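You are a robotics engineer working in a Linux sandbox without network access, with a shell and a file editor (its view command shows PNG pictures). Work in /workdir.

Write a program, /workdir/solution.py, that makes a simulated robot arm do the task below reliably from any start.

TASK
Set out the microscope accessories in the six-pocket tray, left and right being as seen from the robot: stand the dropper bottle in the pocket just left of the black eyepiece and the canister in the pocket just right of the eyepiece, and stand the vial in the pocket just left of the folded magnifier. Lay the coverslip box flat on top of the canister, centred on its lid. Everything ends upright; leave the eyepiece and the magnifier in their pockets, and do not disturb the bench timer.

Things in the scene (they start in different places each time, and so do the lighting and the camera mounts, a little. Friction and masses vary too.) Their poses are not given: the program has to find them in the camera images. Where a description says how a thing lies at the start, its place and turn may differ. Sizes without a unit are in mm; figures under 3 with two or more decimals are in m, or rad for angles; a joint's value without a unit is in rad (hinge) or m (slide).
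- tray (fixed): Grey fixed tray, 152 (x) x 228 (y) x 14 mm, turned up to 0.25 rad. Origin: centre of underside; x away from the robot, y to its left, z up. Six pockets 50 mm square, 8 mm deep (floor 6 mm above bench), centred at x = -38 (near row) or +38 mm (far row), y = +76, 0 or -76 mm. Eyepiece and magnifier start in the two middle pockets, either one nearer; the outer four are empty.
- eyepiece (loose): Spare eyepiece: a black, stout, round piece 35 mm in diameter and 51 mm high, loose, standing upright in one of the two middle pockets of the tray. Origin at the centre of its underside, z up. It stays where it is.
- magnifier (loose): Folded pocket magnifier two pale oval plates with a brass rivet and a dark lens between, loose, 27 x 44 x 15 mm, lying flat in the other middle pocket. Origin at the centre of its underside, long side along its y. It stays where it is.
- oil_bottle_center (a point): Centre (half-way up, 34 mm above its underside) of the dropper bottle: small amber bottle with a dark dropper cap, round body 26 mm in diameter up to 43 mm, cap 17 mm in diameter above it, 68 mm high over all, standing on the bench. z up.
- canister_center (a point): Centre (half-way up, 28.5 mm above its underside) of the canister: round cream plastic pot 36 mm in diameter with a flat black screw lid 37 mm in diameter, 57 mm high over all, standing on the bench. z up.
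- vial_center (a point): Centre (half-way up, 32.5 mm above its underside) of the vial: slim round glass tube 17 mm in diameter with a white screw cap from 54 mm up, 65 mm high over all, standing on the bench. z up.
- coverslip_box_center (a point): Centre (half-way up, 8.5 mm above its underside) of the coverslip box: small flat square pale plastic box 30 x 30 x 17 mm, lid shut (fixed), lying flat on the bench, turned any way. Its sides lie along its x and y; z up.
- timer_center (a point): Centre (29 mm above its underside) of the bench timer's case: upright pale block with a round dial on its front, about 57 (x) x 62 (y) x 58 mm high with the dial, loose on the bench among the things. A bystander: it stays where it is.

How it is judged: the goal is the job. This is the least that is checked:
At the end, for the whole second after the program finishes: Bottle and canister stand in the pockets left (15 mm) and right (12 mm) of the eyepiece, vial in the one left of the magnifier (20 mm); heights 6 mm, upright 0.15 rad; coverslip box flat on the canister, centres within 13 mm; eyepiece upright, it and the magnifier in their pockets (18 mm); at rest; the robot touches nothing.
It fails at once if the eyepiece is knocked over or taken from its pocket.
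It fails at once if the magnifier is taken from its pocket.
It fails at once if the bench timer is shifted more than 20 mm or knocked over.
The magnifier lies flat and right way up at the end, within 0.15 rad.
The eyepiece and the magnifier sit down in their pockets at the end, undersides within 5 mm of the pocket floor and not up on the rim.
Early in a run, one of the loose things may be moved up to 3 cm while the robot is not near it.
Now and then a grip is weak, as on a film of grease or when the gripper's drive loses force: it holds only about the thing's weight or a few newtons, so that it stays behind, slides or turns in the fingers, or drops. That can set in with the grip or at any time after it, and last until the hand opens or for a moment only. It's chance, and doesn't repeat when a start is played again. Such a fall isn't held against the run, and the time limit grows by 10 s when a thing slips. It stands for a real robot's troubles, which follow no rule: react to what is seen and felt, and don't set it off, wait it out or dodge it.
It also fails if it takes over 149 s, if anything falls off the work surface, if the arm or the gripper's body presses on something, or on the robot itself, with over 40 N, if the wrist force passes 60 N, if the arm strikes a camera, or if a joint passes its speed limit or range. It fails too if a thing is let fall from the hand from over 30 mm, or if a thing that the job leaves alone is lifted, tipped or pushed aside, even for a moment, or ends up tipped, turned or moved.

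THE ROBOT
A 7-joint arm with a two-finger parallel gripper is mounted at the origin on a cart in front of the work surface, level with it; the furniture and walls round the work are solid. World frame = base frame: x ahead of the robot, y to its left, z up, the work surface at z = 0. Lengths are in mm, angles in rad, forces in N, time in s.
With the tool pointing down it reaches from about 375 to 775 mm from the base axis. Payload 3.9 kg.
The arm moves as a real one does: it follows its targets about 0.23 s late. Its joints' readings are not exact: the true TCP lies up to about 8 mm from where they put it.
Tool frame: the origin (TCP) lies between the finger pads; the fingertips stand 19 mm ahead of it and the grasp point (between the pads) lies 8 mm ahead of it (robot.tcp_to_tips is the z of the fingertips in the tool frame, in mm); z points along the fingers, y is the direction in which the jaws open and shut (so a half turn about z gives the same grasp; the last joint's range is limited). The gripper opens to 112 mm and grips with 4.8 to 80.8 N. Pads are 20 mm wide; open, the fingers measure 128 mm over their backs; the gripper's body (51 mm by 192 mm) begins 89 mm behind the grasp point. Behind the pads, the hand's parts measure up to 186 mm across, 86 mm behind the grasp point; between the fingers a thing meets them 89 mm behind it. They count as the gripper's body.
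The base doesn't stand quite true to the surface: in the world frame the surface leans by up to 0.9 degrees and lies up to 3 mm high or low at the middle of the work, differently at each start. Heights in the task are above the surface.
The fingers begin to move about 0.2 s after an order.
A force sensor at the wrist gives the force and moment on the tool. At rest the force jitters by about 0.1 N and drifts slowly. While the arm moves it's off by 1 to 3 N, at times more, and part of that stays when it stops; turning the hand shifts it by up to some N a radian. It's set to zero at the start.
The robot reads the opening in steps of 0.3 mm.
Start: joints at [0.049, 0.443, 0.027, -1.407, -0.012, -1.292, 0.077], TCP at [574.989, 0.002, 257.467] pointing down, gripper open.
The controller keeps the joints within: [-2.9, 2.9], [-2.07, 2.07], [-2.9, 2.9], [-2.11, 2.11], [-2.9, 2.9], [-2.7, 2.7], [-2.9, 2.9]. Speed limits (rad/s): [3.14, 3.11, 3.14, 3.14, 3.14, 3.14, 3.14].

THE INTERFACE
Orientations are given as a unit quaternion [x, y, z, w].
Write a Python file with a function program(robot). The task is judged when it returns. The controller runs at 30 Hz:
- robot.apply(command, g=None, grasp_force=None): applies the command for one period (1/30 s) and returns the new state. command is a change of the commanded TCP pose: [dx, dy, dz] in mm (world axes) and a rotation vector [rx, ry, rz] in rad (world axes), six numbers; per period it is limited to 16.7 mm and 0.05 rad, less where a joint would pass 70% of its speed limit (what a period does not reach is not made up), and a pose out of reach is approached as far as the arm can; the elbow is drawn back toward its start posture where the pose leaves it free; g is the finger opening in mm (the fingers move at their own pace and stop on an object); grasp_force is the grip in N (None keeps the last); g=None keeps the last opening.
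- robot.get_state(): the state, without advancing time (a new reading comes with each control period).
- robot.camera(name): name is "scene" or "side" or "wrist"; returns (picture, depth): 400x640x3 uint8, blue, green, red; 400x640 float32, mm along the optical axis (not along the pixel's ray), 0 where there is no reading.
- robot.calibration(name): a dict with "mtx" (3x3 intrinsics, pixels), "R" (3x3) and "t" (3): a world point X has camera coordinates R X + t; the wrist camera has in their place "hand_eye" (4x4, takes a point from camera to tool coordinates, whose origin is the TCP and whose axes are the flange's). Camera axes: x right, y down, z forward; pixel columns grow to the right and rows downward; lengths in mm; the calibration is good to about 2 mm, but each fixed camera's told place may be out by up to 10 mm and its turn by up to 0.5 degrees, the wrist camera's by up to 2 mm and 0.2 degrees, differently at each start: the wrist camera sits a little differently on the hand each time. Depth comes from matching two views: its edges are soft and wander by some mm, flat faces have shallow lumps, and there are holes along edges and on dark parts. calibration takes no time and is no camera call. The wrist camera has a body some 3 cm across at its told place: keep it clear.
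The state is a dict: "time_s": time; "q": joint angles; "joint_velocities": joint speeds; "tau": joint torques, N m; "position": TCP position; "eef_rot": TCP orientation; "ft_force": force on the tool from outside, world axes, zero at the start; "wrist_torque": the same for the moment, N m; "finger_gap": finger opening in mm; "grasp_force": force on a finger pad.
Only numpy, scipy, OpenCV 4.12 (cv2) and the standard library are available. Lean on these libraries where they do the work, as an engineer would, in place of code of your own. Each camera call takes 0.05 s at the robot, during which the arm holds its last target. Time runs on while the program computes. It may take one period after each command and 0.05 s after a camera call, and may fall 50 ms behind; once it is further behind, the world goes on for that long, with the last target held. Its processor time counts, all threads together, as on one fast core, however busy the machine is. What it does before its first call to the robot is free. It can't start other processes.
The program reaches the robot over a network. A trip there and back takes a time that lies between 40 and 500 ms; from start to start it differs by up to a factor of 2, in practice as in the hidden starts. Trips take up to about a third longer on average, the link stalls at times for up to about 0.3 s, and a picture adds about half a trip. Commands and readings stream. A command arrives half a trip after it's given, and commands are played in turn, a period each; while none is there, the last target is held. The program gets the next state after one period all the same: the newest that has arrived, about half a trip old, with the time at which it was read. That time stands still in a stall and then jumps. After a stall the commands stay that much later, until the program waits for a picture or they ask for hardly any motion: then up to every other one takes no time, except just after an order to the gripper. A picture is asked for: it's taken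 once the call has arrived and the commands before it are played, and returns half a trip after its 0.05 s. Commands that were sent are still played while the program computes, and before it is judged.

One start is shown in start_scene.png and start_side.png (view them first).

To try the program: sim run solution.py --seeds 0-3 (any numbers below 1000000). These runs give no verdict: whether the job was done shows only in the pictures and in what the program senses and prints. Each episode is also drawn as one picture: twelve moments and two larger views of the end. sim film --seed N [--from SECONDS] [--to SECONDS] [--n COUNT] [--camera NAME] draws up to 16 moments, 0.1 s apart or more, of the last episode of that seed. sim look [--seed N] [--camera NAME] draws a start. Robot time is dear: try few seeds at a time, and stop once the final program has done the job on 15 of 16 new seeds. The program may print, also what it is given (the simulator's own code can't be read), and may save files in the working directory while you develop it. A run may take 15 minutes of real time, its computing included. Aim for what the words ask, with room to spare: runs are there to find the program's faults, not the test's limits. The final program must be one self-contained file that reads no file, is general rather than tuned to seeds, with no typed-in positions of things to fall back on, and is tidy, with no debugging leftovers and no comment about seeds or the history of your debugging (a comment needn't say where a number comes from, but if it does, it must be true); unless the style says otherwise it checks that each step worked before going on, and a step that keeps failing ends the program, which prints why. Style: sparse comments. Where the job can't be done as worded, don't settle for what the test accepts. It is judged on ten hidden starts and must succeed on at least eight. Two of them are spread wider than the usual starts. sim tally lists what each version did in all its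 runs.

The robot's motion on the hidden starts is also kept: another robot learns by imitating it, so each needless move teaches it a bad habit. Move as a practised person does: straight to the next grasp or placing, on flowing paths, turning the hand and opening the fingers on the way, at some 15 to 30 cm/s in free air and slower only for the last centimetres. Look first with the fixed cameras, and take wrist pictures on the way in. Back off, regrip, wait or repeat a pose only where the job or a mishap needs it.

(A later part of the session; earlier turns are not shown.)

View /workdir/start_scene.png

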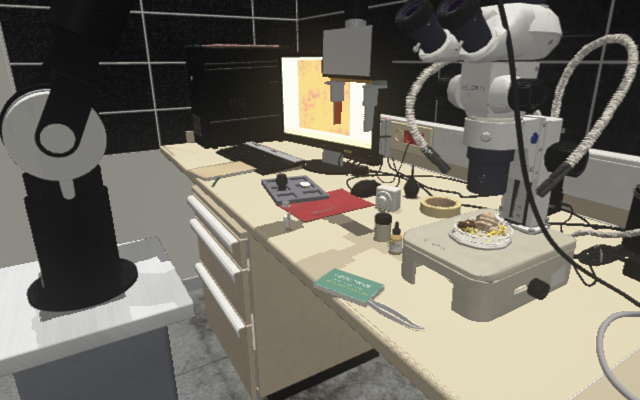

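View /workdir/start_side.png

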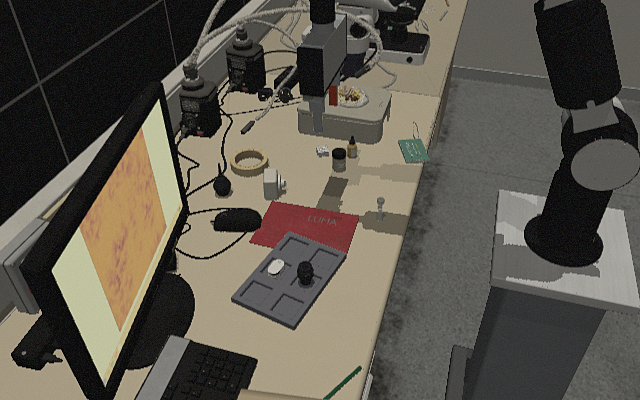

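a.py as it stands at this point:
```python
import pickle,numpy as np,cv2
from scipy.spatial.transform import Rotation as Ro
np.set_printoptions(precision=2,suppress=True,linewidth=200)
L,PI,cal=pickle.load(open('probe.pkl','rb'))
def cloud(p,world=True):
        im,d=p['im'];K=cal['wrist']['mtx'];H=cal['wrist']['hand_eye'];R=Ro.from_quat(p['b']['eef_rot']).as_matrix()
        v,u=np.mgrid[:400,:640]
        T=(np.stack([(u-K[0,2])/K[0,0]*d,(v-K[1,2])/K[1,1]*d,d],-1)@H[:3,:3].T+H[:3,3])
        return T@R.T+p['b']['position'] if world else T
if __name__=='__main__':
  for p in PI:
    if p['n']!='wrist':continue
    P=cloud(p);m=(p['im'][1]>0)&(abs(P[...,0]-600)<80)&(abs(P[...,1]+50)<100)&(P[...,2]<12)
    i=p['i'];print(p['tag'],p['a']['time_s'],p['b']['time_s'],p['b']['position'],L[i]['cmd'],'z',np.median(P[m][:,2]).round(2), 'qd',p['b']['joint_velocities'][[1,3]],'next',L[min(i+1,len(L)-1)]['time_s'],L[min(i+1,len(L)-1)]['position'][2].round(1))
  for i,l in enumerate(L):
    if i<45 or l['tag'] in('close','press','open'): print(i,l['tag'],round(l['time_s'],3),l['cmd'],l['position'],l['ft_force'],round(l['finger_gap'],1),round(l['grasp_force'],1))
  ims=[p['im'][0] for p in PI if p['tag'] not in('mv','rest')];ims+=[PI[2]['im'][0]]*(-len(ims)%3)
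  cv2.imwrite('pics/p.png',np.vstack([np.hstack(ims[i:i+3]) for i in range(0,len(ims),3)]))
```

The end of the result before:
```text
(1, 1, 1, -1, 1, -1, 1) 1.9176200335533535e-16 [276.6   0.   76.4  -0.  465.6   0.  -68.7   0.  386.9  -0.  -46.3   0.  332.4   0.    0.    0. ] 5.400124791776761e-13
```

```bash
cd /workdir; cat > solution.py <<'E'
"""Set out the microscope accessories in the six-pocket tray. Lengths in mm, angles in rad."""
from dataclasses import dataclass

import cv2
import numpy as np
from scipy.interpolate import CubicHermiteSpline
from scipy.optimize import least_squares
from scipy.spatial.transform import Rotation

cv2.setNumThreads(1)

PERIOD = 1 / 30
UP = np.array([0., 0., 1.])
TIME_LIMIT = 135.
TRIES = 4

CRUISE, CREEP, ACCEL = 280., 45., 800.
MM_PER_RAD = 230.
TRAVEL_HEIGHT = 125.
GRIP_FORCE = 15.
JAW_ROOM = 20.
GRASP_POINT, TIP, PAD_HALF = 8., 19., 10.
PICTURE_AGE = 0.1
MAX_TILT = 1.1

JOINT_SIGNS = (1, 1, 1, -1, 1, -1, 1)
LINKS = np.array([[0, 76.4, 276.6], [0, 0, 465.6], [0, -68.7, 0], [0, 0, 386.9],
                  [0, -46.3, 0], [0, 0, 332.4], [0, 0, 0]])
WRIST_REACH = (440., 830.)
WORK_AREA = np.array([[340., -330.], [850., 560.]])

TRAY_HALF = np.array([76., 114.])
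TRAY_TOP, POCKET_FLOOR, POCKET_HALF = 14., 6., 25.
ROW, COLUMN = 38., 76.


@dataclass(frozen=True)
class Shape:
    height: float
    radius: float
    dark_top: bool
    widths: tuple          # range of the width of its upper part, seen from any side
    grip_height: float = 0.
    parts: tuple = ()      # (radius, from, to) of the parts that show in depth


SHAPES = {
    "canister": Shape(57, 18.5, True, (27, 44), 33, ((18.3, 0, 57),)),
    "bottle": Shape(68, 13, True, (6, 23), 28, ((12.5, 0, 34), (10, 0, 37), (7.3, 0, 51), (3.3, 0, 68))),
    "vial": Shape(65, 8.5, False, (8, 24), 38, ((6.5, 0, 28), (8.3, 53, 65))),
    "box": Shape(17, 15, False, (22, 48), 14, ((15, 0, 17),)),
    "timer": Shape(58, 42, False, (32, 85)),
}


class GiveUp(Exception):
    """The job cannot go on."""


class Mishap(Exception):
    """A step failed in a way that a new look and another try may mend."""


@dataclass
class Thing:
    base: np.ndarray       # centre of its underside
    axis: np.ndarray       # from underside to top
    yaw: float = 0.        # of the box's sides
    sure: bool = False     # seen by the wrist camera
    points: np.ndarray = None


@dataclass
class Hold:
    base: np.ndarray       # the thing's underside in the tool frame
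    tilt: float            # hand tilt at which the thing is upright
    gap: float


# ---------------------------------------------------------------- geometry

def attitude(yaw, tilt):
    return Rotation.from_euler("xyz", [np.pi, tilt, yaw]).as_matrix()


def rot_z(yaw):
    return Rotation.from_euler("z", yaw).as_matrix()


def length(v):
    return np.linalg.norm(v, axis=-1)


def forward_kinematics(q):
    position, turn = np.zeros(3), np.eye(3)
    for i, link in enumerate(LINKS):
        turn = turn @ Rotation.from_euler("zy"[i % 2], JOINT_SIGNS[i] * q[i]).as_matrix()
        position = position + turn @ link
    return position, turn @ rot_z(np.pi)


def thin(points, count):
    return points[::max(1, len(points) // count)]


def voxels(points, size, min_count=1):
    cells = np.floor(points / size).astype(np.int64) + 1024
    _, first, counts = np.unique(cells @ [1 << 22, 1 << 11, 1], return_index=True, return_counts=True)
    return points[first[counts >= min_count]]


def box_distance(offsets):
    """Signed distance to a box, from the offsets beyond its faces along the last axis."""
    return length(np.maximum(offsets, 0)) + np.minimum(offsets.max(axis=-1), 0)


def surface_distance(kind, points, base, axis, jaw=None):
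    """Signed distance to a thing's surface. The box counts as endless along the jaw direction."""
    along = (points - base) @ axis
    if kind == "box":
        across = np.abs((points - base) @ np.cross(jaw, axis))
    else:
        across = length(points - base - along[:, None] * axis)
    return np.min([box_distance(np.c_[across - r, np.abs(along - (lo + hi) / 2) - (hi - lo) / 2])
                   for r, lo, hi in SHAPES[kind].parts], axis=0)


def robust_fit(residual, start, scale=1.):
    """Returns the parameters and the share of the residuals that they explain."""
    start = np.asarray(start, float)
    fit = least_squares(lambda step: residual(start + step), np.zeros(len(start)), loss="cauchy",
                        f_scale=scale, max_nfev=20, ftol=1e-3)
    return start + fit.x, np.mean(np.abs(fit.fun) < 2 * scale)


def outline(base, radius, height):
    angles = np.linspace(0, 2 * np.pi, 16, endpoint=False)
    return base + np.c_[radius * np.cos(angles), radius * np.sin(angles), np.full(16, height)]


# ---------------------------------------------------------------- seeing

class View:
    """One picture as world points with their brightness and their height above the bench."""

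    def __init__(self, picture, depth, mtx, turn, origin, hand=None):
        self.origin, self.hand = origin, hand
        kernel = np.ones((3, 3), np.uint8)
        jump = cv2.dilate(depth, kernel) - cv2.erode(np.where(depth > 0, depth, np.float32(1e4)), kernel)
        v, u = np.nonzero((depth > 0) & (jump < 0.045 * depth) & (depth > 100))
        rays = (turn @ np.linalg.inv(mtx)).astype(np.float32)
        d = depth[v, u]
        x, y, z = rays @ np.array([u * d, v * d, d], np.float32) + origin[:, None].astype(np.float32)
        (x0, y0), (x1, y1) = WORK_AREA
        keep = np.flatnonzero((x > x0) & (x < x1) & (y > y0) & (y < y1) & (z > -35))
        self.points = np.stack([x[keep], y[keep], z[keep]], axis=1)
        self.colour = picture[v[keep], u[keep]]
        self.fit_bench()
        self.height = self.points[:, 2] - self.bench(self.points)

    def fit_bench(self):
        points, colour = thin(self.points, 4000), thin(self.colour, 4000).astype(float)
        usable = (points[:, 2] < 30) & (colour[:, 1] > 0.7 * colour[:, 2])
        points, colour = points[usable].astype(float), colour[usable]
        if len(points) < 100:
            raise Mishap("the bench is not in view")
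        design = np.c_[points[:, :2], np.ones(len(points))]
        keep = points[:, 2] < np.percentile(points[:, 2], 20) + 12
        for _ in range(8):
            self.plane = np.linalg.lstsq(design[keep], points[keep, 2], rcond=None)[0]
            error = points[:, 2] - design @ self.plane
            spread = 1.5 * np.median(np.abs(error[keep]))
            keep = (error > -4 * spread) & (error < 2 * spread)
        self.bench_shade = np.percentile(colour[keep].mean(axis=1), 70)

    def bench(self, points):
        return points[..., :2] @ self.plane[:2] + self.plane[2]

    def at(self, place, height=0.):
        return np.r_[place[:2], self.bench(place) + height]

    def shade(self, index):
        return self.colour[index].mean(axis=1) / self.bench_shade

    def blobs(self, mask, reach):
        """Index arrays of the masked points that hang together as seen from above."""
        index = np.flatnonzero(mask)
        cell = 2. if self.hand else 4.
        i, j = ((self.points[index, :2] - WORK_AREA[0]) / cell).astype(int).T
        counts = np.zeros((np.diff(WORK_AREA, axis=0)[0] / cell).astype(int) + 1, np.float32)
        np.add.at(counts, (i, j), 1)
        solid = (counts > 0) & (cv2.boxFilter(counts, -1, (3, 3), normalize=False) >= (7 if self.hand else 3))
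        size = int(reach / cell) + 1
        grown = cv2.dilate(solid.astype(np.uint8), np.ones((size, size), np.uint8))
        labels = (cv2.connectedComponents(grown)[1] * solid)[i, j]
        return [index[labels == k] for k in np.flatnonzero(np.bincount(labels, minlength=1) >= 8) if k]


class Tray:
    def __init__(self, centre, yaw, lift=0.):
        self.centre, self.yaw, self.lift = np.asarray(centre, float), yaw, lift

    def local(self, points):
        c, s = np.cos(self.yaw), np.sin(self.yaw)
        return (points[..., :2] - self.centre) @ np.array([[c, -s], [s, c]])

    def world(self, local):
        return self.centre + rot_z(self.yaw)[:2, :2] @ local

    def covers(self, points, margin):
        return np.all(np.abs(self.local(points)) < TRAY_HALF + margin, axis=-1)

    def relief(self, points, blur):
        x, y = np.abs(self.local(points)).T
        outside = np.maximum(x - TRAY_HALF[0], y - TRAY_HALF[1])
        from_pocket = np.maximum(np.abs(x - ROW), np.minimum(y, np.abs(y - COLUMN))) - POCKET_HALF
        solid, hollow = 0.5 - 0.5 * np.tanh(np.array([outside, from_pocket]) / blur)
        return (TRAY_TOP + self.lift) * solid - (TRAY_TOP - POCKET_FLOOR) * hollow

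    def refined(self, view):
        """The tray fitted to a view; what the view does not show stays as it was."""
        low = np.flatnonzero(view.height < TRAY_TOP + 5)[::3 if view.hand else 1]
        low = thin(low[self.covers(view.points[low], 20)], 2500)
        points, height = view.points[low].astype(float), view.height[low]
        pose = np.r_[self.centre, 100 * self.yaw, 0.]
        for blur, scale in ((5., 3.), (1.5, 1.5)) if view.hand else ((5., 3.),):
            def residual(p, before=pose):
                relief = Tray(p[:2], p[2] / 100, p[3]).relief(points, blur)
                return np.r_[relief - height, 0.3 * (p - before)]
            pose, share = robust_fit(residual, pose, scale)
        tray = Tray(pose[:2], pose[2] / 100, pose[3])
        return tray if share > 0.7 and tray.covers(points, 0).sum() > 200 else self

    @staticmethod
    def search(view):
        cell = 4.
        low = view.height < TRAY_TOP + 8
        bins = [np.arange(lo, hi, cell) for lo, hi in WORK_AREA.T]
        total, count = (cv2.blur(np.histogram2d(*view.points[low, :2].T, bins, weights=w)[0], (2, 2))
                        for w in (view.height[low], None))
        relief = (total / np.maximum(count, 1e-6)).astype(np.float32)
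        pad = 10
        relief = np.pad(relief, pad)
        grid = cell * np.moveaxis(np.mgrid[-28:29, -36:37], 0, -1)
        best = (0.5, None)
        for yaw in np.linspace(-0.4, 0.4, 9):
            template = Tray((0, 0), yaw).relief(grid.reshape(-1, 2), 4.).reshape(grid.shape[:2])
            match = cv2.matchTemplate(relief, template.astype(np.float32), cv2.TM_CCOEFF_NORMED)
            _, score, _, (j, i) = cv2.minMaxLoc(match)
            if score > best[0]:
                best = (score, Tray(WORK_AREA[0] + cell * (np.array([i, j]) - pad) - grid[0, 0], yaw))
        return best[1] and best[1].refined(view)


def standing_things(view, free):
    """Lists (misfit, kind, thing) for the upright things on the bench among the free points."""
    found = []
    for floor, kinds in ((42, ("canister", "bottle", "vial", "timer")), (9, ("box",))):
        for blob in view.blobs(free & (view.height > floor) & (view.height < 95), 3):
            points, height = view.points[blob].astype(float), view.height[blob]
            top = np.percentile(height, 95)
            crown = height > top - (3 if view.hand else 7)
            middle = points[crown].mean(axis=0)
            sideways = np.cross(middle - view.origin, UP)
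            width = np.ptp(np.percentile(points @ sideways / length(sideways), [2, 98]))
            span = 2 * np.percentile(length(points[:, :2] - middle[:2]), 90)
            dark = np.median(view.shade(blob[crown])) < 0.47
            for kind in kinds:
                shape = SHAPES[kind]
                slack = (3.5 if view.hand else 8) + (5 if kind == "bottle" and top < shape.height else 0)
                misfit = abs(top + (3 if kind == "bottle" else 0) - shape.height) / slack
                if (misfit < 1 and dark == shape.dark_top and shape.widths[0] < width < shape.widths[1]
                        and span < shape.widths[1] + (5 if view.hand else 20)):
                    thing = Thing(view.at(middle), UP, sure=bool(view.hand), points=voxels(points, 5))
                    if kind == "box" and view.hand:
                        centre, sides, angle = cv2.minAreaRect(points[crown, :2].astype(np.float32))
                        thing.base, thing.yaw = view.at(np.array(centre)), np.radians(angle)
                        thing.sure = 25 < min(sides) and max(sides) < 36
                    found.append((misfit, kind, thing))
    return sorted(found, key=lambda item: item[0])


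def centred(view, kind, base):
    """Refits the axis of a round thing that stands near base. None if it is not there."""
    shape = SHAPES[kind]
    high = view.points[view.height > 20]
    points = high[(length(high[:, :2] - base[:2]) < shape.radius + 8) & (high[:, 2] < base[2] + shape.height + 6)]
    if len(points) < 40:
        return None
    points = thin(points, 500).astype(float)
    fitted, share = robust_fit(lambda p: surface_distance(kind, points, p, UP), base)
    return fitted if share > 0.7 and abs(fitted[2] - base[2]) < 4 else None


def pose_in_hand(view, kind, hold, lowest):
    """Fits the thing between the fingers to the points above the lowest height. None if not seen."""
    shape = SHAPES[kind]
    position, turn = view.hand
    points = (view.points[view.height > lowest] - position) @ turn
    points = points[(np.abs(points[:, 1]) < shape.radius - 3) & (points[:, 2] > -60)
                    & (length(points - GRASP_POINT * UP) < shape.height + 15)]
    if len(points) < 30:
        return None
    points = thin(points, 400)
    jaw = np.array([0., 1., 0.])

    def unpack(p):
        return np.array([p[0], 0, p[1]]), attitude(0, p[2] / 30).T @ UP

    def attempt(start):
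        def residual(p):
            return np.r_[surface_distance(kind, points, *unpack(p), jaw), 0.1 * (p - start)]
        return robust_fit(residual, start)

    pose, share = attempt(np.array([hold.base[0], hold.base[2], 30 * hold.tilt]))
    if share < 0.85:
        for tilt in hold.tilt + np.array([0, 0.5, -0.5, 1, -1, 1.5, -1.5]):
            axis = attitude(0, tilt).T @ UP
            x, _, z = np.median(points, axis=0) - 0.7 * shape.height * axis
            other = attempt(np.array([x, z, 30 * tilt]))
            if other[1] > share + 0.05:
                pose, share = other
    return Hold(unpack(pose)[0], pose[2] / 30, hold.gap) if share > 0.6 else None


def fallen_thing(view, kind, free):
    """Finds a thing in any attitude among the free points. None if nothing fits."""
    shape = SHAPES[kind]
    best = (0.65, None)
    for blob in view.blobs(free & (view.height < 100), 30 if kind == "vial" else 4):
        if len(blob) < 60:
            continue
        blob = thin(blob, 300)
        points = view.points[blob].astype(float)
        centre, sides, angle = cv2.minAreaRect(points[:, :2].astype(np.float32))
        if not 1.3 * shape.radius < max(sides) < np.hypot(shape.height, 2 * shape.radius) + 10:
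            continue
        heading = np.radians(angle) + (np.pi / 2 if sides[0] < sides[1] else 0)
        top = np.percentile(points[:, 2], 97)
        if kind == "box":
            heading += np.pi / 2
        for lean in (0, np.pi / 2, -np.pi / 2, np.pi):
            def unpack(p):
                axis = rot_z(p[3] / 30) @ [np.sin(p[4] / 30), 0, np.cos(p[4] / 30)]
                return p[:3] - axis * shape.height / 2, axis, rot_z(p[3] / 30)[:, 1]

            depth = shape.radius if abs(lean) == np.pi / 2 else shape.height / 2
            start = np.r_[centre, top - depth, 30 * heading, 30 * lean]
            if start[2] - depth < view.bench(start) - 5:
                continue
            pose, share = robust_fit(
                lambda p: np.r_[surface_distance(kind, points, *unpack(p)), 0.1 * (p - start)], start, 0.8)
            base, axis, _ = unpack(pose)
            along = (points - base) @ axis
            if shape.dark_top:
                share *= np.mean((view.shade(blob) < 0.35) == (along > 40))
            if abs(axis[2]) < 0.7:
                share *= min(1, np.ptp(along) / (0.8 * shape.height))
            if share > best[0]:
                best = (share + 0.02, Thing(base, axis, pose[3] / 30, True, voxels(points, 5)))
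    return best[1]


# ---------------------------------------------------------------- moving

def trajectory(waypoints, slow_start, slow_end):
    """Poses (x, y, z, yaw, tilt), one per period, along the waypoints with rounded corners."""
    scale = np.array([1, 1, 1, MM_PER_RAD, MM_PER_RAD])
    corners = [waypoints[0] * scale]
    for pose in waypoints[1:]:
        if length(pose * scale - corners[-1]) > 0.05:
            corners.append(pose * scale)
    if len(corners) < 2:
        return []
    path, u = [corners[0]], np.linspace(0, 1, 12)[:, None]
    for a, b, c in zip(corners, corners[1:], corners[2:]):
        before = b + (a - b) * min(0.45, 40 / length(a - b))
        after = b + (c - b) * min(0.45, 60 / length(c - b))
        path.extend((1 - u) ** 2 * before + 2 * u * (1 - u) * b + u ** 2 * after)
    path = np.array(path + [corners[-1]])
    knots = np.r_[0, np.cumsum(length(np.diff(path, axis=0)))]
    s = np.linspace(0, knots[-1], 400)
    left = knots[-1] - s
    speed = np.minimum(CRUISE, np.sqrt(2 * ACCEL * np.minimum(s, 0.6 * left)) + 3)
    for zone, distance in ((slow_start, s), (slow_end, left)):
        if zone:
            speed = np.minimum(speed, np.sqrt(CREEP ** 2 + 2 * ACCEL * np.maximum(distance - zone, 0)))
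    times = np.r_[0, np.cumsum(2 * np.diff(s) / (speed[1:] + speed[:-1]))]
    s = np.interp(np.linspace(0, times[-1], int(times[-1] / PERIOD) + 2)[1:], times, s)
    return np.array([np.interp(s, knots, column) for column in path.T]).T / scale


class Arm:
    """Keeps the commanded pose (x, y, z, yaw, tilt) and takes pictures."""

    def __init__(self, robot):
        self.robot = robot
        self.state = robot.get_state()
        self.turn = Rotation.from_quat(self.state["eef_rot"])
        self.pose = np.r_[self.state["position"], 0., 0.]
        self.velocity = np.zeros(5)
        self.opening = None
        self.calibration = {name: robot.calibration(name) for name in ("scene", "side", "wrist")}
        self.hand_eye = np.array(self.calibration["wrist"]["hand_eye"], float)

    def step(self, pose=None):
        pose = self.pose if pose is None else pose
        turn = Rotation.from_matrix(attitude(*pose[3:]))
        command = np.r_[pose[:3] - self.pose[:3], (turn * self.turn.inv()).as_rotvec()]
        self.state = self.robot.apply(command, self.opening, GRIP_FORCE)
        self.velocity, self.pose, self.turn = pose - self.pose, np.array(pose), turn

    def wait(self, seconds, until=lambda: False):
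        for _ in range(round(seconds / PERIOD)):
            if until():
                return True
            self.step()
        return until()

    def move(self, *waypoints, slow_start=0, slow_end=0, stop=lambda: False):
        """Follows the waypoints. Returns False if the stop condition cut the move short."""
        for pose in trajectory([self.pose, *waypoints], slow_start, slow_end):
            self.step(pose)
            if stop():
                return False
        return True

    def brake(self):
        for share in (0.8, 0.7, 0.6, 0.4):
            self.step(self.pose + share * self.velocity)

    def measured(self):
        return self.state["position"], Rotation.from_quat(self.state["eef_rot"]).as_matrix()

    def unload(self, rise=0.):
        """Takes the command back to where the arm really is."""
        goal = np.r_[self.state["position"] + rise * UP, self.pose[3:]]
        for pose in np.linspace(self.pose, goal, int(length(goal - self.pose) / 12) + 2)[1:]:
            self.step(pose)

    def settle(self):
        """Comes to rest and makes up for any motion that the controller left out."""
        self.wait(0.5)
        self.wait(1., lambda: np.abs(self.state["joint_velocities"]).max() < 0.04)
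        position, turn = self.measured()
        missing = (self.turn * Rotation.from_matrix(turn).inv()).as_rotvec()
        if length(position - self.pose[:3]) > 4 or length(missing) > 0.02:
            steps = int(max(length(position - self.pose[:3]) / 4, length(missing) / 0.02)) + 1
            for _ in range(steps):
                self.state = self.robot.apply(np.r_[self.pose[:3] - position, missing] / steps)
            self.wait(0.7)

    def fixed_view(self, name):
        calibration = self.calibration[name]
        turn = np.array(calibration["R"]).T
        return View(*self.robot.camera(name), calibration["mtx"], turn, -turn @ calibration["t"])

    def wrist_view(self):
        before = self.robot.get_state()
        picture, depth = self.robot.camera("wrist")
        after = self.state = self.robot.get_state()
        q = after["q"]
        if after["time_s"] - before["time_s"] > PICTURE_AGE:
            samples = [[state[key] for state in (before, after)] for key in ("time_s", "q", "joint_velocities")]
            q = CubicHermiteSpline(*samples)(after["time_s"] - PICTURE_AGE)
        position, turn = forward_kinematics(q)
        return View(picture, depth, self.calibration["wrist"]["mtx"], turn @ self.hand_eye[:3, :3],
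                    position + turn @ self.hand_eye[:3, 3], (position, turn))

    def look(self):
        if self.pose[4]:
            self.settle()
        self.wait(0.13)
        return self.wrist_view()

    def centre_camera(self, view):
        """Corrects the camera's sideways place on the hand by the two red pads."""
        position, turn = view.hand
        near = np.flatnonzero(view.points[:, 2] > position[2] - TIP)
        tool = (view.points[near] - position) @ turn
        red = (view.colour[near, 2] > 2. * view.colour[near, 1]) & (np.abs(tool[:, 0]) < 7) & (tool[:, 2] > -25)
        pads = [tool[red & (side * tool[:, 1] > 0), 1] for side in (1, -1)]
        if min(map(len, pads)) > 30:
            self.hand_eye[1, 3] -= np.clip(np.mean([np.median(pad) for pad in pads]), -3, 3)


def crowding(pose, opening, obstacles):
    """How far the obstacles reach into the room wanted round the hand, as a cost."""
    half = opening / 2
    #                 centre x, z   half x, y, z        room
    parts = np.array([[0, -7,       10, half + 10, 26,  12],
                      [0, -55,      16, half + 22, 23,  12],
                      [0, -134,     26, 96, 56,         32],
                      [56, -172,    30, 34, 18,         32],
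                      [0, -285,     45, 45, 95,         25]])
    points = (obstacles - pose[:3]) @ attitude(*pose[3:])
    points = points[(np.abs(points[:, 0]) < 120) & (np.abs(points[:, 1]) < 130) & (points[:, 2] < TIP + 12)]
    if not len(points):
        return 0.
    centres = np.insert(parts[:, :2], 1, 0, axis=1)
    gaps = box_distance(np.abs(points[:, None] - centres) - parts[:, 2:5]).min(axis=0)
    return np.max(np.maximum(1 - gaps / parts[:, 5], 0)) ** 2


def awkwardness(pose):
    """Cost of a pose near the limits of the elbow or of the last joint."""
    wrist = pose[:3] - LINKS[5, 2] * attitude(*pose[3:])[:, 2]
    reach = length(wrist - LINKS[0, 2] * UP)
    twist = abs(pose[3] - np.arctan2(wrist[1], wrist[0]))
    return max(0, WRIST_REACH[0] - reach, reach - WRIST_REACH[1]) / 3 + 20 * max(0, twist - 2.2)


def raised(pose, z):
    return np.r_[pose[:2], max(z, pose[2]), pose[3:]]


def backed_off(pose, z):
    """The pose drawn back along the fingers up to the height z."""
    ahead = attitude(*pose[3:])[:, 2]
    return np.r_[pose[:3] + ahead * (max(z - pose[2], 40) / ahead[2]), pose[3:]]


# ---------------------------------------------------------------- the job

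class Job:
    def __init__(self, robot):
        self.arm = Arm(robot)
        self.things = {}
        self.placed = set()
        self.lost = {}
        self.failures = dict.fromkeys(SHAPES, 0)
        self.view = self.tray = self.fixtures = self.eyepiece_row = None

    def run(self):
        self.survey()
        while True:
            while len(self.placed) < 4:
                kind = self.choose()
                try:
                    self.place(kind, self.pick(kind))
                except Mishap as mishap:
                    self.note_failure(kind, mishap)
            if self.inspect():
                return

    def note_failure(self, kind, why):
        print(f"{self.arm.state['time_s']:.1f} s, {kind}: {why}")
        self.failures[kind] += 1
        if self.failures[kind] > TRIES:
            raise GiveUp(f"the {kind} failed {self.failures[kind]} times, last because {why}")
        if self.arm.state["time_s"] > TIME_LIMIT:
            raise GiveUp("no time is left for another try")

    # What is where

    def survey(self):
        scene, side = self.arm.fixed_view("scene"), self.arm.fixed_view("side")
        wrist = self.view = self.arm.wrist_view()
        self.arm.centre_camera(wrist)
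        tray = Tray.search(side) or Tray.search(wrist)
        if not tray:
            raise GiveUp("the tray is not to be seen")
        tall = tray.local(side.points[(side.height > 30) & (side.height < 62)])
        votes = {row: np.sum(length(tall - [row, 0]) < 28) for row in (-ROW, ROW)}
        self.eyepiece_row = max(votes, key=votes.get)
        if votes[self.eyepiece_row] < 20:
            raise GiveUp("the eyepiece is not to be seen")
        self.tray = tray.refined(wrist)

        high = np.vstack([view.points[(view.height > 72) & (view.height < 480)] for view in (scene, side, wrist)])
        own_hand = (np.abs(high[:, 1] - self.arm.pose[1]) < 170) & (high[:, 2] > 95)
        self.fixtures = voxels(high[~own_hand], 10, 2)
        for view in (scene, side, wrist):
            self.update(view)

    def update(self, view):
        """Takes the places of the things that stand on the bench from a view."""
        free = view.height > 9
        free[free] = ~self.tray.covers(view.points[free], 5 if view.hand else 20)
        seen = {}
        for _, kind, thing in standing_things(view, free):
            old = self.things.get(kind)
            if kind in seen or kind in self.placed or length(thing.base[:2]) > 800:
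                continue
            if old and old.sure and (not thing.sure or length(thing.base - old.base) > 55):
                continue
            if kind == "timer" and old and len(thing.points) < 0.6 * len(old.points):
                continue
            seen[kind] = thing
        self.things.update(seen)
        return seen

    def goal(self, kind):
        """Where the underside of the thing belongs, by the latest view."""
        row = -self.eyepiece_row if kind == "vial" else self.eyepiece_row
        column = COLUMN if kind in ("bottle", "vial") else -COLUMN
        stack = SHAPES["canister"].height if kind == "box" else 0
        return self.view.at(self.tray.world([row, column]), POCKET_FLOOR + self.tray.lift + stack)

    def bystanders(self, kind):
        """Points on the tops of all the other things."""
        eyepiece, magnifier = (self.view.at(self.tray.world([side * self.eyepiece_row, 0]), POCKET_FLOOR)
                               for side in (1, -1))
        points = [outline(eyepiece, 19, 51), outline(magnifier, 22, 15)]
        for other, thing in self.things.items():
            if other == "timer" or (other != kind and thing.axis[2] < 0.9):
                points.append(thing.points)
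            elif other != kind:
                shape = SHAPES[other]
                points.append(outline(thing.base, shape.radius * (1.4 if other == "box" else 1), shape.height))
        return np.vstack(points)

    def loose_points(self, view, kind):
        """Mask of what stands out from the bench and the tray and is none of the other things."""
        mask = view.height > 6
        points = view.points[mask]
        free = ~self.tray.covers(points, 4) | (view.height[mask] > TRAY_TOP + 3)
        local = self.tray.local(points)
        free &= (length(local - [self.eyepiece_row, 0]) > 25) | (view.height[mask] > 63)
        free &= (np.abs(local + [self.eyepiece_row, 0]).max(axis=1) > 25) | (view.height[mask] > 24)
        for other, thing in self.things.items():
            if other != kind and other not in self.lost:
                shape = SHAPES[other]
                radius = shape.radius * (1.4 if other == "box" else 1) + 4
                free &= (length(points[:, :2] - thing.base[:2]) > radius) \
                    | (points[:, 2] > thing.base[2] + shape.height + 5)
        mask[mask] = free
        return mask

    # Planning

    def best_pose(self, options, opening, obstacles, approach):
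        """The cheapest of the (cost, pose) options, counting hand turn, reach and crowding."""
        here = self.arm.pose
        ranked = sorted(((cost + 0.5 * abs(pose[3] - here[3]), pose) for cost, pose in options), key=lambda o: o[0])
        obstacles = obstacles[length(obstacles[:, :2] - ranked[0][1][:2]) < 350]
        best = (np.inf, None, 0.)
        for cost, pose in ranked:
            if cost >= best[0]:
                break
            above = approach(pose)
            start = raised(here, above[2])
            cost += awkwardness(pose)
            worst = 0.
            for probe in (pose, above, (pose + above) / 2, raised(pose, above[2]),
                          0.75 * above + 0.25 * start, (above + start) / 2):
                if cost + 8 * worst < best[0]:
                    worst = max(worst, crowding(probe, opening, obstacles))
            if cost + 8 * worst < best[0]:
                best = (cost + 8 * worst, pose, worst)
        return best

    def plan_grasp(self, kind, nearby=None):
        """Returns (cost, pose, crowding) of the best grasp."""
        thing, shape = self.things[kind], SHAPES[kind]
        floor = self.view.bench(thing.base) + (TRAY_TOP if self.tray.covers(thing.base, 30) else 0)
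        lean = np.arccos(thing.axis[2])
        if lean < 0.1:
            centre = thing.base + shape.grip_height * UP
            yaws = (thing.yaw + np.pi / 2 * np.arange(-3, 4) if kind == "box"
                    else self.arm.pose[3] + np.pi / 12 * np.arange(-12, 13))
            tilts = [(3 * abs(tilt), tilt) for tilt in (0., 0.25, -0.25, 0.5, -0.5)]
            choices = [(cost, yaw, tilt) for yaw in yaws for cost, tilt in tilts]
        else:
            # The hand takes half of the lean now and the rest, the other way, when setting down.
            centre = thing.base + thing.axis * max(shape.grip_height, shape.height / 2 if kind != "box" else 0)
            heading = np.arctan2(thing.axis[1], thing.axis[0])
            choices = [(3 * abs(share - 0.5), heading + k * np.pi, (-1.) ** k * min(share * lean, MAX_TILT))
                       for k in range(-2, 3) for share in (0.5, 0.4, 0.6, 0.33)]
        options = []
        for cost, yaw, tilt in choices:
            if abs(yaw) < np.pi:
                position = centre - GRASP_POINT * attitude(yaw, tilt)[:, 2]
                position[2] = max(position[2], floor + 3 + TIP * np.cos(tilt) + PAD_HALF * abs(np.sin(tilt)))
                options.append((cost, np.r_[position, yaw, tilt]))
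        obstacles = [self.fixtures, self.bystanders(kind)] + ([] if nearby is None else [nearby])
        return self.best_pose(options, 2 * shape.radius + JAW_ROOM, np.vstack(obstacles),
                              lambda pose: backed_off(pose, self.travel_z()))

    def plan_release(self, kind, hold, goal):
        options = [(0, np.r_[goal - attitude(yaw, hold.tilt) @ hold.base, yaw, hold.tilt])
                   for yaw in self.arm.pose[3] + np.pi / 12 * np.arange(-12, 13)]
        obstacles = np.vstack([self.fixtures, self.bystanders(kind)])
        if kind == "box":
            obstacles = obstacles[length(obstacles[:, :2] - goal[:2]) > 30]
        return self.best_pose(options, hold.gap + JAW_ROOM, obstacles, lambda pose: raised(pose, pose[2] + 80))[1]

    def travel_z(self):
        return self.view.bench(self.arm.pose) + TRAVEL_HEIGHT

    def carry_height(self, kind, start, end):
        """Height for the underside that clears all on the way, even if the thing slides in the fingers."""
        points = self.bystanders(kind)
        way = end[:2] - start[:2]
        share = np.clip((points[:, :2] - start[:2]) @ way / max(way @ way, 1), 0, 1)
        near = length(points[:, :2] - start[:2] - share[:, None] * way) < SHAPES[kind].radius + 35
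        return np.max(points[near, 2], initial=self.view.bench(end) + 25) + 45

    def choose(self):
        waiting = [kind for kind in ("canister", "bottle", "vial") if kind not in self.placed] or ["box"]
        for kind in waiting:
            if kind in self.lost:
                return kind
        known = [kind for kind in waiting if kind in self.things]
        sure = [kind for kind in known if self.things[kind].sure]
        return min(sure or known, default=waiting[0],
                   key=lambda kind: self.plan_grasp(kind)[0] + (kind == "canister") * 0.3)

    # Acting

    def travel(self, pose, opening):
        """Takes the empty hand to a pose, first up out of the things if it is among them."""
        arm = self.arm
        start = raised(arm.pose, max(self.travel_z(), min(pose[2], arm.pose[2] + 80)))
        clear = start[2] - 15

        def open_on_the_way():
            if arm.pose[2] > clear or arm.pose[2] > pose[2] - 15:
                arm.opening = opening

        arm.move(start, pose, slow_start=5 if start[2] > arm.pose[2] else 0, stop=open_on_the_way)

    def overview(self, place, height):
        """A wide wrist view of the surroundings of a place."""
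        yaw = np.clip(self.arm.pose[3], -1.6, 1.6)
        spot = place[:2] - 35 * np.array([np.cos(yaw), np.sin(yaw)])
        spot *= np.clip(length(spot), 420, 700) / length(spot)
        pose = np.r_[self.view.at(spot, height), yaw, 0.]
        while crowding(pose, 112, self.fixtures) > 0.1 and abs(pose[1]) > 15:
            pose[1] -= 15 * np.sign(pose[1])
        self.travel(pose, 112)
        self.view = self.arm.look()
        self.tray = self.tray.refined(self.view)
        return self.view

    def search(self, kind):
        """Looks for a thing whose place is not known, in widening steps."""
        others = [thing.base for other, thing in self.things.items() if other not in self.placed]
        last = self.lost.get(kind, np.mean(others or [self.arm.pose[:3]], axis=0))
        self.things.pop(kind, None)
        for shift, height in (((0, 0), 190), ((-70, 0), 280), ((0, 170), 280), ((80, 0), 280), ((0, -170), 280)):
            view = self.overview(last[:2] + shift, height)
            if kind not in self.update(view):
                thing = fallen_thing(view, kind, self.loose_points(view, kind))
                if not thing:
                    continue
                self.things[kind] = thing
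            self.lost.pop(kind, None)
            return
        raise GiveUp(f"the {kind} is nowhere to be seen")

    def sight(self, kind):
        """Measures the thing from above, and returns the points of whatever is near it."""
        view = self.view = self.arm.look()
        old, shape = self.things[kind], SHAPES[kind]
        thing = self.update(view).get(kind)
        if thing and kind != "box":
            thing.base[:2] = (thing.base if (base := centred(view, kind, thing.base)) is None else base)[:2]
        near = (view.height > 9) & (view.height < 95)
        near[near] = length(view.points[near, :2] - (thing or old).base[:2]) < 130
        if not (thing and thing.sure):
            thing = fallen_thing(view, kind, self.loose_points(view, kind) & near)
        if not thing:
            self.lost[kind] = old.base
            raise Mishap("it is not where it was last seen")
        self.things[kind] = thing
        points = voxels(view.points[near][::2], 5, 3) - thing.base
        along = np.clip(points @ thing.axis, 0, shape.height)
        own = length(points - along[:, None] * thing.axis) < shape.radius * (1.42 if kind == "box" else 1) + 7
        return points[~own] + thing.base

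    def pick(self, kind):
        arm, shape = self.arm, SHAPES[kind]
        opening = 2 * shape.radius + JAW_ROOM
        if kind in self.lost or kind not in self.things:
            self.search(kind)
        grasp = self.plan_grasp(kind)[1]
        for _ in range(3):
            above = backed_off(grasp, self.travel_z())
            self.travel(above, opening)
            nearby = self.sight(kind)
            _, grasp, crowded = self.plan_grasp(kind, nearby)
            shift = backed_off(grasp, above[2]) - above
            if length(shift[:2]) < 45 and abs(shift[3]) < 1.7:
                break
        thing = self.things[kind]
        if thing.axis[2] < -0.5:
            raise GiveUp(f"the {kind} has landed upside down")
        if crowded > 1:
            raise GiveUp(f"there is no room for the hand at the {kind}")

        entry = backed_off(grasp, self.view.bench(grasp) + (100 if length(shift[3:]) < 0.3 else TRAVEL_HEIGHT))
        rest = arm.state["ft_force"]

        def bumped():
            return length(arm.state["ft_force"] - rest) > 10

        if not arm.move(entry, grasp, slow_end=8, stop=bumped):
            arm.unload(3)
            raise Mishap("the hand met something on the way down")
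        arm.opening = 0
        gaps = []

        def closed():
            gaps.append(arm.state["finger_gap"])
            return gaps[-1] < opening - 5 and len(gaps) > 3 and gaps[-3] - gaps[-1] < 0.4 \
                and arm.state["grasp_force"] > GRIP_FORCE / 2

        firm = arm.wait(1.6, closed)
        if not firm or abs(gaps[-1] - 2 * shape.radius) > 4:
            self.let_go(opening)
            raise Mishap(f"the grip is not right ({gaps[-1]:.0f} mm, {'firm' if firm else 'weak'})")
        position, turn = arm.measured()
        axis = thing.axis @ rot_z(grasp[3])
        lean = np.arctan2(axis[0], axis[2]) if axis[2] < np.cos(0.1) else 0.
        return Hold((thing.base - position) @ turn * [1, 0, 1], grasp[4] - lean, gaps[-1])

    def let_go(self, opening):
        self.arm.opening = opening
        self.arm.wait(1.5, lambda: self.arm.state["finger_gap"] > opening - 12)

    def check_held(self, kind, hold):
        """After the gap has changed: raises if the thing is gone, and else notes the new gap."""
        arm = self.arm
        place = arm.state["position"]
        arm.brake()
        arm.wait(0.5, lambda: arm.state["finger_gap"] < 4)
        if arm.state["finger_gap"] < 4:
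            self.lost[kind] = place
            raise Mishap("it slipped out of the fingers")
        hold.gap = arm.state["finger_gap"]

    def place(self, kind, hold):
        arm, shape = self.arm, SHAPES[kind]
        source = self.things[kind].base

        def slipped():
            return abs(arm.state["finger_gap"] - hold.gap) > 3

        for _ in range(TRIES):
            goal = self.goal(kind)
            release = self.plan_release(kind, hold, goal)
            rise = self.carry_height(kind, arm.pose, goal) - goal[2]
            above = raised(release, release[2] + rise)
            # Stop a little short where the hand or its load would hide the goal.
            short = (20 if kind == "box" else 0) + rise * np.tan(max(0, -hold.tilt))
            above[:2] -= short * rot_z(above[3])[:2, 0]
            if not arm.move(raised(arm.pose, above[2]), above, slow_start=5, stop=slipped):
                self.check_held(kind, hold)
                hold = self.reseated(kind, hold, arm.look())
                continue
            view = self.view = arm.look()
            if slipped():
                self.check_held(kind, hold)
            self.tray = self.tray.refined(view)
            hold = self.reseated(kind, hold, view)
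            if abs(hold.tilt) > MAX_TILT:
                break
            goal = self.goal(kind)
            if kind == "box":
                goal = self.lid(view, goal)
            release = self.plan_release(kind, hold, goal)
            turning = length(release[3:] - arm.pose[3:]) > 0.1
            entry = raised(release, release[2] + (rise if turning or short > 25 else 0.6 * rise))
            if self.set_down(entry, release, slipped):
                self.let_go(hold.gap + JAW_ROOM)
                return self.confirm(kind, hold, goal)
            if slipped():
                self.check_held(kind, hold)
        self.put_back(kind, hold, source)
        raise Mishap("it would not stand in its place")

    def reseated(self, kind, hold, view):
        """The hold as the picture shows it, if the thing has slid or turned in the fingers."""
        position, turn = view.hand
        underside = position + turn @ hold.base
        seen = pose_in_hand(view, kind, hold, max(TRAY_TOP + 4, underside[2] - view.bench(underside) - 40))
        if not seen:
            return hold
        if length(seen.base - hold.base) < 3.5 and abs(seen.tilt - hold.tilt) < 0.08:
            return hold
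        print(f"{self.arm.state['time_s']:.1f} s, {kind}: it has moved in the fingers")
        if abs(seen.tilt) < 0.05:
            seen.tilt = 0.
        return seen

    def lid(self, view, expected):
        """The middle of the canister's lid."""
        base = centred(view, "canister", expected - SHAPES["canister"].height * UP)
        return expected if base is None else base + SHAPES["canister"].height * UP

    def set_down(self, entry, release, slipped):
        """Lowers the load until it is borne. Returns False if it stopped too high."""
        arm = self.arm
        forces = []

        def touched():
            forces.append(arm.state["ft_force"][2])
            return forces[-1] - np.median(forces[-25:]) > (6 if arm.pose[2] > release[2] + 1 else 3)

        if arm.move(entry, raised(release, release[2] + 0.3), slow_end=10, stop=lambda: touched() or slipped()):
            for n in range(50):
                arm.step(arm.pose - [0, 0, 0.08 if n < 30 else 0.16, 0, 0])
                if touched() or slipped():
                    break
        arm.unload()
        return arm.state["position"][2] < release[2] + 4

    def confirm(self, kind, hold, goal):
        """Checks that the thing stands where it was let go."""
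        view = self.arm.wrist_view()
        position, turn = view.hand
        seen = pose_in_hand(view, kind, hold, max(TRAY_TOP + 4, goal[2] - view.bench(goal) + 4))
        if not seen or abs(seen.tilt - self.arm.pose[4]) > 0.15 or length(position + turn @ seen.base - goal) > 8:
            self.lost[kind] = goal
            raise Mishap("it does not stand right in its place")
        self.things[kind] = Thing(goal, UP, sure=True)
        self.placed.add(kind)

    def put_back(self, kind, hold, source):
        """Lays a badly held thing back where it came from, to be taken afresh."""
        arm, shape = self.arm, SHAPES[kind]
        turn = attitude(arm.pose[3], 0.)
        axis = turn @ attitude(0, hold.tilt).T @ UP
        middle = turn @ hold.base + axis * shape.height / 2
        lowest = middle[2] - abs(axis[2]) * shape.height / 2 - length(axis[:2]) * shape.radius
        options = [(0, np.r_[self.view.at(source, max(-lowest, TIP + 2)), yaw, 0.])
                   for yaw in arm.pose[3] + np.pi / 12 * np.arange(-12, 13)]
        z = self.travel_z() + 30
        release = self.best_pose(options, hold.gap + JAW_ROOM, np.vstack([self.fixtures, self.bystanders(kind)]),
                                 lambda pose: raised(pose, z))[1]
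        arm.move(raised(arm.pose, z), raised(release, z))
        self.set_down(arm.pose, release, lambda: False)
        self.let_go(hold.gap + JAW_ROOM)
        self.lost[kind] = source

    def inspect(self):
        """Backs away and looks over the finished tray. Things out of place are to be done again."""
        view = self.overview(self.tray.centre, 200)
        for kind in ("box", "canister", "bottle", "vial"):
            goal, shape = self.goal(kind), SHAPES[kind]
            over = view.height > 20
            points = view.points[over] - goal
            heights = points[length(points[:, :2]) < shape.radius + 4, 2]
            there = np.sum(np.abs(heights - shape.height + 2) < 6) > 8
            if not there and (kind != "canister" or "box" not in self.placed):
                self.placed.discard(kind)
                self.lost[kind] = goal
                self.note_failure(kind, "it is no longer in its place")
        return len(self.placed) == 4


def program(robot):
    job = Job(robot)
    try:
        job.run()
        print(f"Done after {job.arm.state['time_s']:.1f} s.")
    except (GiveUp, Mishap) as reason:
        print(f"Stopped: {reason}.")
E
cat > t1.py <<'E'
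import sys,time,numpy as np,v,solution as S
np.set_printoptions(precision=1,suppress=True,linewidth=200)
class Fake:
    def __init__(s,D):s.D=D
    def get_state(s):return s.D['s']
    def calibration(s,n):return s.D[n+'_c']
    def camera(s,n):return s.D[n]
for D in v.Ds:
    j=S.Job(Fake(D));t=time.time();j.survey();t1=time.time();k=j.choose();print('----',round(t1-t,3),round(time.time()-t1,3),k,j.tray.centre,round(j.tray.yaw,3),round(j.tray.lift,1),j.eyepiece_row,len(j.fixtures),round(j.arm.hand_eye[1,3]-D['wrist_c']['hand_eye'][1,3],2))
    tr=S.Tray.search(j.arm.fixed_view('side'));print('side tray',tr.centre,round(tr.yaw,3))
    for n in('scene','side','wrist'):
        vw=j.arm.fixed_view(n) if n!='wrist' else j.arm.wrist_view()
        free=(vw.height>9)&~j.tray.covers(vw.points,20)
        print(n,[(k,round(float(m),1),*t.base[:2].round().astype(int).tolist()) for m,k,t in sorted(S.standing_things(vw,free),key=lambda a:a[1])])
    for k in j.things:
        if k!='timer':c,p,w=j.plan_grasp(k);print('  ',k,round(c,2),p,round(w,2))
E
OMP_NUM_THREADS=1 python3 t1.py
```

```text
---- 3.499 0.073 bottle [490.8 259.8] -0.209 0.2 38.0 3281 0.52
side tray [495.6 260.6] -0.194
scene [('bottle', 0.6, 593, -197), ('bottle', 0.7, 603, -78), ('bottle', 0.9, 821, 63), ('box', 0.6, 402, 556), ('timer', 0.1, 430, -20), ('vial', 0.1, 484, -213)]
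side [('bottle', 0.5, 843, 69), ('bottle', 0.9, 622, -76), ('box', 0.1, 685, 0), ('box', 0.5, 410, 555), ('canister', 0.2, 616, -190), ('timer', 0.1, 449, -3)]
wrist [('bottle', 0.2, 612, -83), ('box', 0.2, 679, -7), ('canister', 0.3, 610, -198), ('timer', 0.3, 452, -17), ('vial', 0.4, 498, -213)]
   vial 1.41 [ 498.2 -210.    42.4    1.3    0.2] 0.0
   box 0.34 [679.2  -7.   25.7  -0.7   0. ] 0.0
   bottle 0.0 [611.8 -82.4  37.1   0.    0. ] 0.0
   canister 1.29 [ 610.6 -195.4   39.9    1.     0.2] 0.0
---- 0.266 0.015 bottle [543.4 284.7] 0.04 0.1 38.0 2834 0.85
side tray [536.6 279.5] 0.039
scene [('bottle', 0.6, 655, -77), ('bottle', 0.6, 822, 59), ('box', 0.1, 631, 20), ('canister', 0.0, 581, -127), ('timer', 0.0, 462, -110)]
side [('bottle', 1.0, 657, -85), ('box', 0.0, 637, 17), ('box', 0.7, 669, 190), ('canister', 0.5, 587, -119), ('timer', 0.3, 470, -100), ('vial', 0.3, 441, 1)]
wrist [('bottle', 0.3, 661, -82), ('box', 0.2, 645, 19), ('canister', 0.2, 598, -118), ('vial', 0.8, 451, 4)]
   canister 0.0 [ 598.  -117.2   44.1    0.     0. ] 0.0
   box 0.27 [644.9  19.9  28.4   0.5   0. ] 0.0
   bottle 0.0 [661.3 -80.7  41.5   0.    0. ] 0.0
   vial 0.0 [451.3   5.1  46.3   0.    0. ] 0.0
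---- 0.149 0.013 vial [566.4 332.3] -0.243 0.1 38.0 2777 0.39
side tray [555.5 331.1] -0.244
scene [('bottle', 0.6, 571, -162), ('bottle', 0.7, 826, 47), ('box', 0.6, 393, 551), ('canister', 0.1, 477, -198), ('timer', 0.0, 428, -6), ('timer', 0.5, 818, 449)]
side [('bottle', 0.6, 827, 65), ('box', 0.6, 603, 163), ('canister', 0.1, 480, -175), ('timer', 0.1, 429, 24), ('vial', 0.4, 608, 23)]
wrist [('bottle', 0.1, 581, -149), ('box', 0.2, 689, -212), ('timer', 0.4, 450, 17), ('vial', 0.4, 616, 18)]
   canister 0.66 [ 480.4 -174.6   27.     1.3    0. ] 0.0
   bottle 0.26 [ 580.9 -149.1   39.4    0.5    0. ] 0.0
   box 1.68 [ 689.3 -209.8   27.8    1.4    0.2] 0.03
   vial 0.0 [616.3  18.5  53.3   0.    0. ] 0.0
---- 0.205 0.049 bottle [505.2 261. ] 0.224 0.1 38.0 2645 2.11
side tray [494.4 252.8] 0.228
scene [('bottle', 0.4, 599, -81), ('bottle', 0.6, 834, 59), ('box', 0.0, 451, -6), ('canister', 0.0, 537, -187), ('timer', 0.0, 522, -40), ('vial', 0.3, 621, -5)]
side [('bottle', 0.5, 830, 56), ('bottle', 0.7, 591, -90), ('box', 0.0, 824, -128), ('box', 0.1, 546, -121), ('box', 0.1, 446, 2), ('box', 0.1, 730, 109), ('box', 0.5, 414, -283), ('canister', 0.0, 531, -175), ('timer', 0.3, 522, -24), ('vial', 0.1, 613, -2)]
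wrist [('bottle', 0.3, 599, -85), ('box', 0.2, 459, 3), ('canister', 0.2, 546, -176), ('timer', 0.3, 534, -28), ('vial', 0.4, 625, 1)]
   canister 1.05 [ 548.1 -172.6   43.9    0.5    0.2] 0.0
   box 0.32 [458.9   4.7  26.3  -0.6   0. ] 0.0
   vial 0.0 [624.9   3.4  50.9   0.    0. ] 0.0
   bottle 0.0 [598.5 -83.2  40.1   0.    0. ] 0.0
---- 0.132 0.013 bottle [573.5 266.6] -0.108 0.1 -38.0 2456 0.31
side tray [563.2 264.2] -0.11
scene [('bottle', 0.3, 463, 12), ('bottle', 0.6, 810, 503), ('box', 0.6, 393, 552), ('canister', 0.1, 580, -146), ('timer', 0.1, 476, -187)]
side [('bottle', 0.2, 607, -21), ('bottle', 0.9, 463, 10), ('timer', 0.3, 483, -172)]
wrist [('bottle', 0.1, 474, 10), ('box', 0.2, 615, -198), ('canister', 0.2, 594, -137), ('timer', 0.4, 496, -184), ('vial', 0.3, 614, -23)]
   canister 0.26 [ 593.9 -136.9   41.    -0.5    0. ] 0.0
   bottle 0.0 [473.6  10.   37.    0.    0. ] 0.0
   box 5.66 [ 613.6 -195.8   23.    -1.    -0.2] 0.55
   vial 0.0 [614.1 -22.6  48.7   0.    0. ] 0.0
---- 0.125 0.009 vial [504.8 249. ] -0.208 0.2 38.0 3112 0.73
side tray [497.6 243.7] -0.197
scene [('bottle', 0.3, 814, 429), ('bottle', 0.5, 822, 62), ('bottle', 0.9, 559, -86), ('box', 0.1, 624, -125), ('box', 0.3, 390, 557), ('box', 0.8, 363, -221), ('canister', 0.1, 490, -169), ('timer', 0.0, 489, -18), ('vial', 0.3, 587, -30)]
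side [('bottle', 0.3, 844, 36), ('bottle', 0.7, 828, 64), ('bottle', 0.8, 571, -85), ('box', 0.2, 634, -123), ('box', 0.8, 664, 200), ('canister', 0.2, 502, -159), ('timer', 0.2, 501, -5), ('vial', 0.0, 596, -28)]
wrist [('bottle', 0.2, 577, -84), ('box', 0.2, 640, -121), ('timer', 0.2, 510, -7), ('vial', 0.3, 604, -26)]
   box 0.54 [ 640.  -120.2   29.2   -1.1    0. ] 0.0
   canister 0.65 [ 501.6 -159.3   33.6    1.3    0. ] 0.0
   vial 0.0 [603.9 -25.1  53.5   0.    0. ] 0.0
   bottle 0.13 [576.9 -82.9  43.    0.3   0. ] 0.0
---- 0.115 0.044 bottle [583.  348.1] -0.065 0.2 -38.0 2661 0.19
side tray [575.7 352.4] -0.065
scene [('bottle', 0.3, 829, 65), ('bottle', 0.4, 554, -53), ('box', 0.0, 601, -142), ('canister', 0.0, 647, -97), ('timer', 0.2, 438, -25), ('timer', 0.2, 811, 462), ('vial', 0.1, 462, -227)]
side [('bottle', 0.8, 553, -48), ('bottle', 0.8, 826, 77), ('box', 0.3, 608, -131), ('box', 0.8, 758, 133), ('canister', 0.1, 650, -79), ('timer', 0.4, 441, -1), ('vial', 0.4, 464, -214)]
wrist [('bottle', 0.3, 561, -57), ('box', 0.2, 615, -143), ('canister', 0.3, 661, -91), ('timer', 0.3, 457, -14), ('vial', 0.3, 473, -223)]
   box 2.9 [ 617.1 -141.4   30.5    0.6    0.2] 0.23
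   canister 0.0 [661.  -91.2  48.5   0.    0. ] 0.0
   vial 1.67 [ 472.  -220.6   50.6    1.8    0.2] 0.0
   bottle 0.0 [561.1 -57.1  43.3   0.    0. ] 0.0
---- 0.125 0.014 bottle [595.8 244.9] -0.137 0.2 38.0 2837 1.55
side tray [590.8 247.3] -0.127
scene [('bottle', 0.7, 809, 493), ('bottle', 0.7, 706, -87), ('bottle', 0.8, 820, 53), ('box', 0.1, 435, -145), ('box', 0.5, 439, 553), ('canister', 0.1, 572, -11), ('timer', 0.1, 665, -15)]
side [('bottle', 0.6, 833, 67), ('box', 0.0, 445, -130), ('canister', 0.2, 583, 10), ('timer', 0.1, 679, 14), ('vial', 0.1, 451, -36)]
wrist [('bottle', 0.3, 714, -85), ('canister', 0.3, 589, -2), ('timer', 0.3, 687, 0), ('vial', 0.5, 456, -39)]
   box 0.0 [ 445.  -130.1   21.9    0.     0. ] 0.0
   canister 0.0 [589.2  -0.5  46.6   0.    0. ] 0.0
   bottle 0.0 [714.1 -83.1  42.8   0.    0. ] 0.0
   vial 0.0 [456.4 -37.6  48.    0.    0. ] 0.0
```

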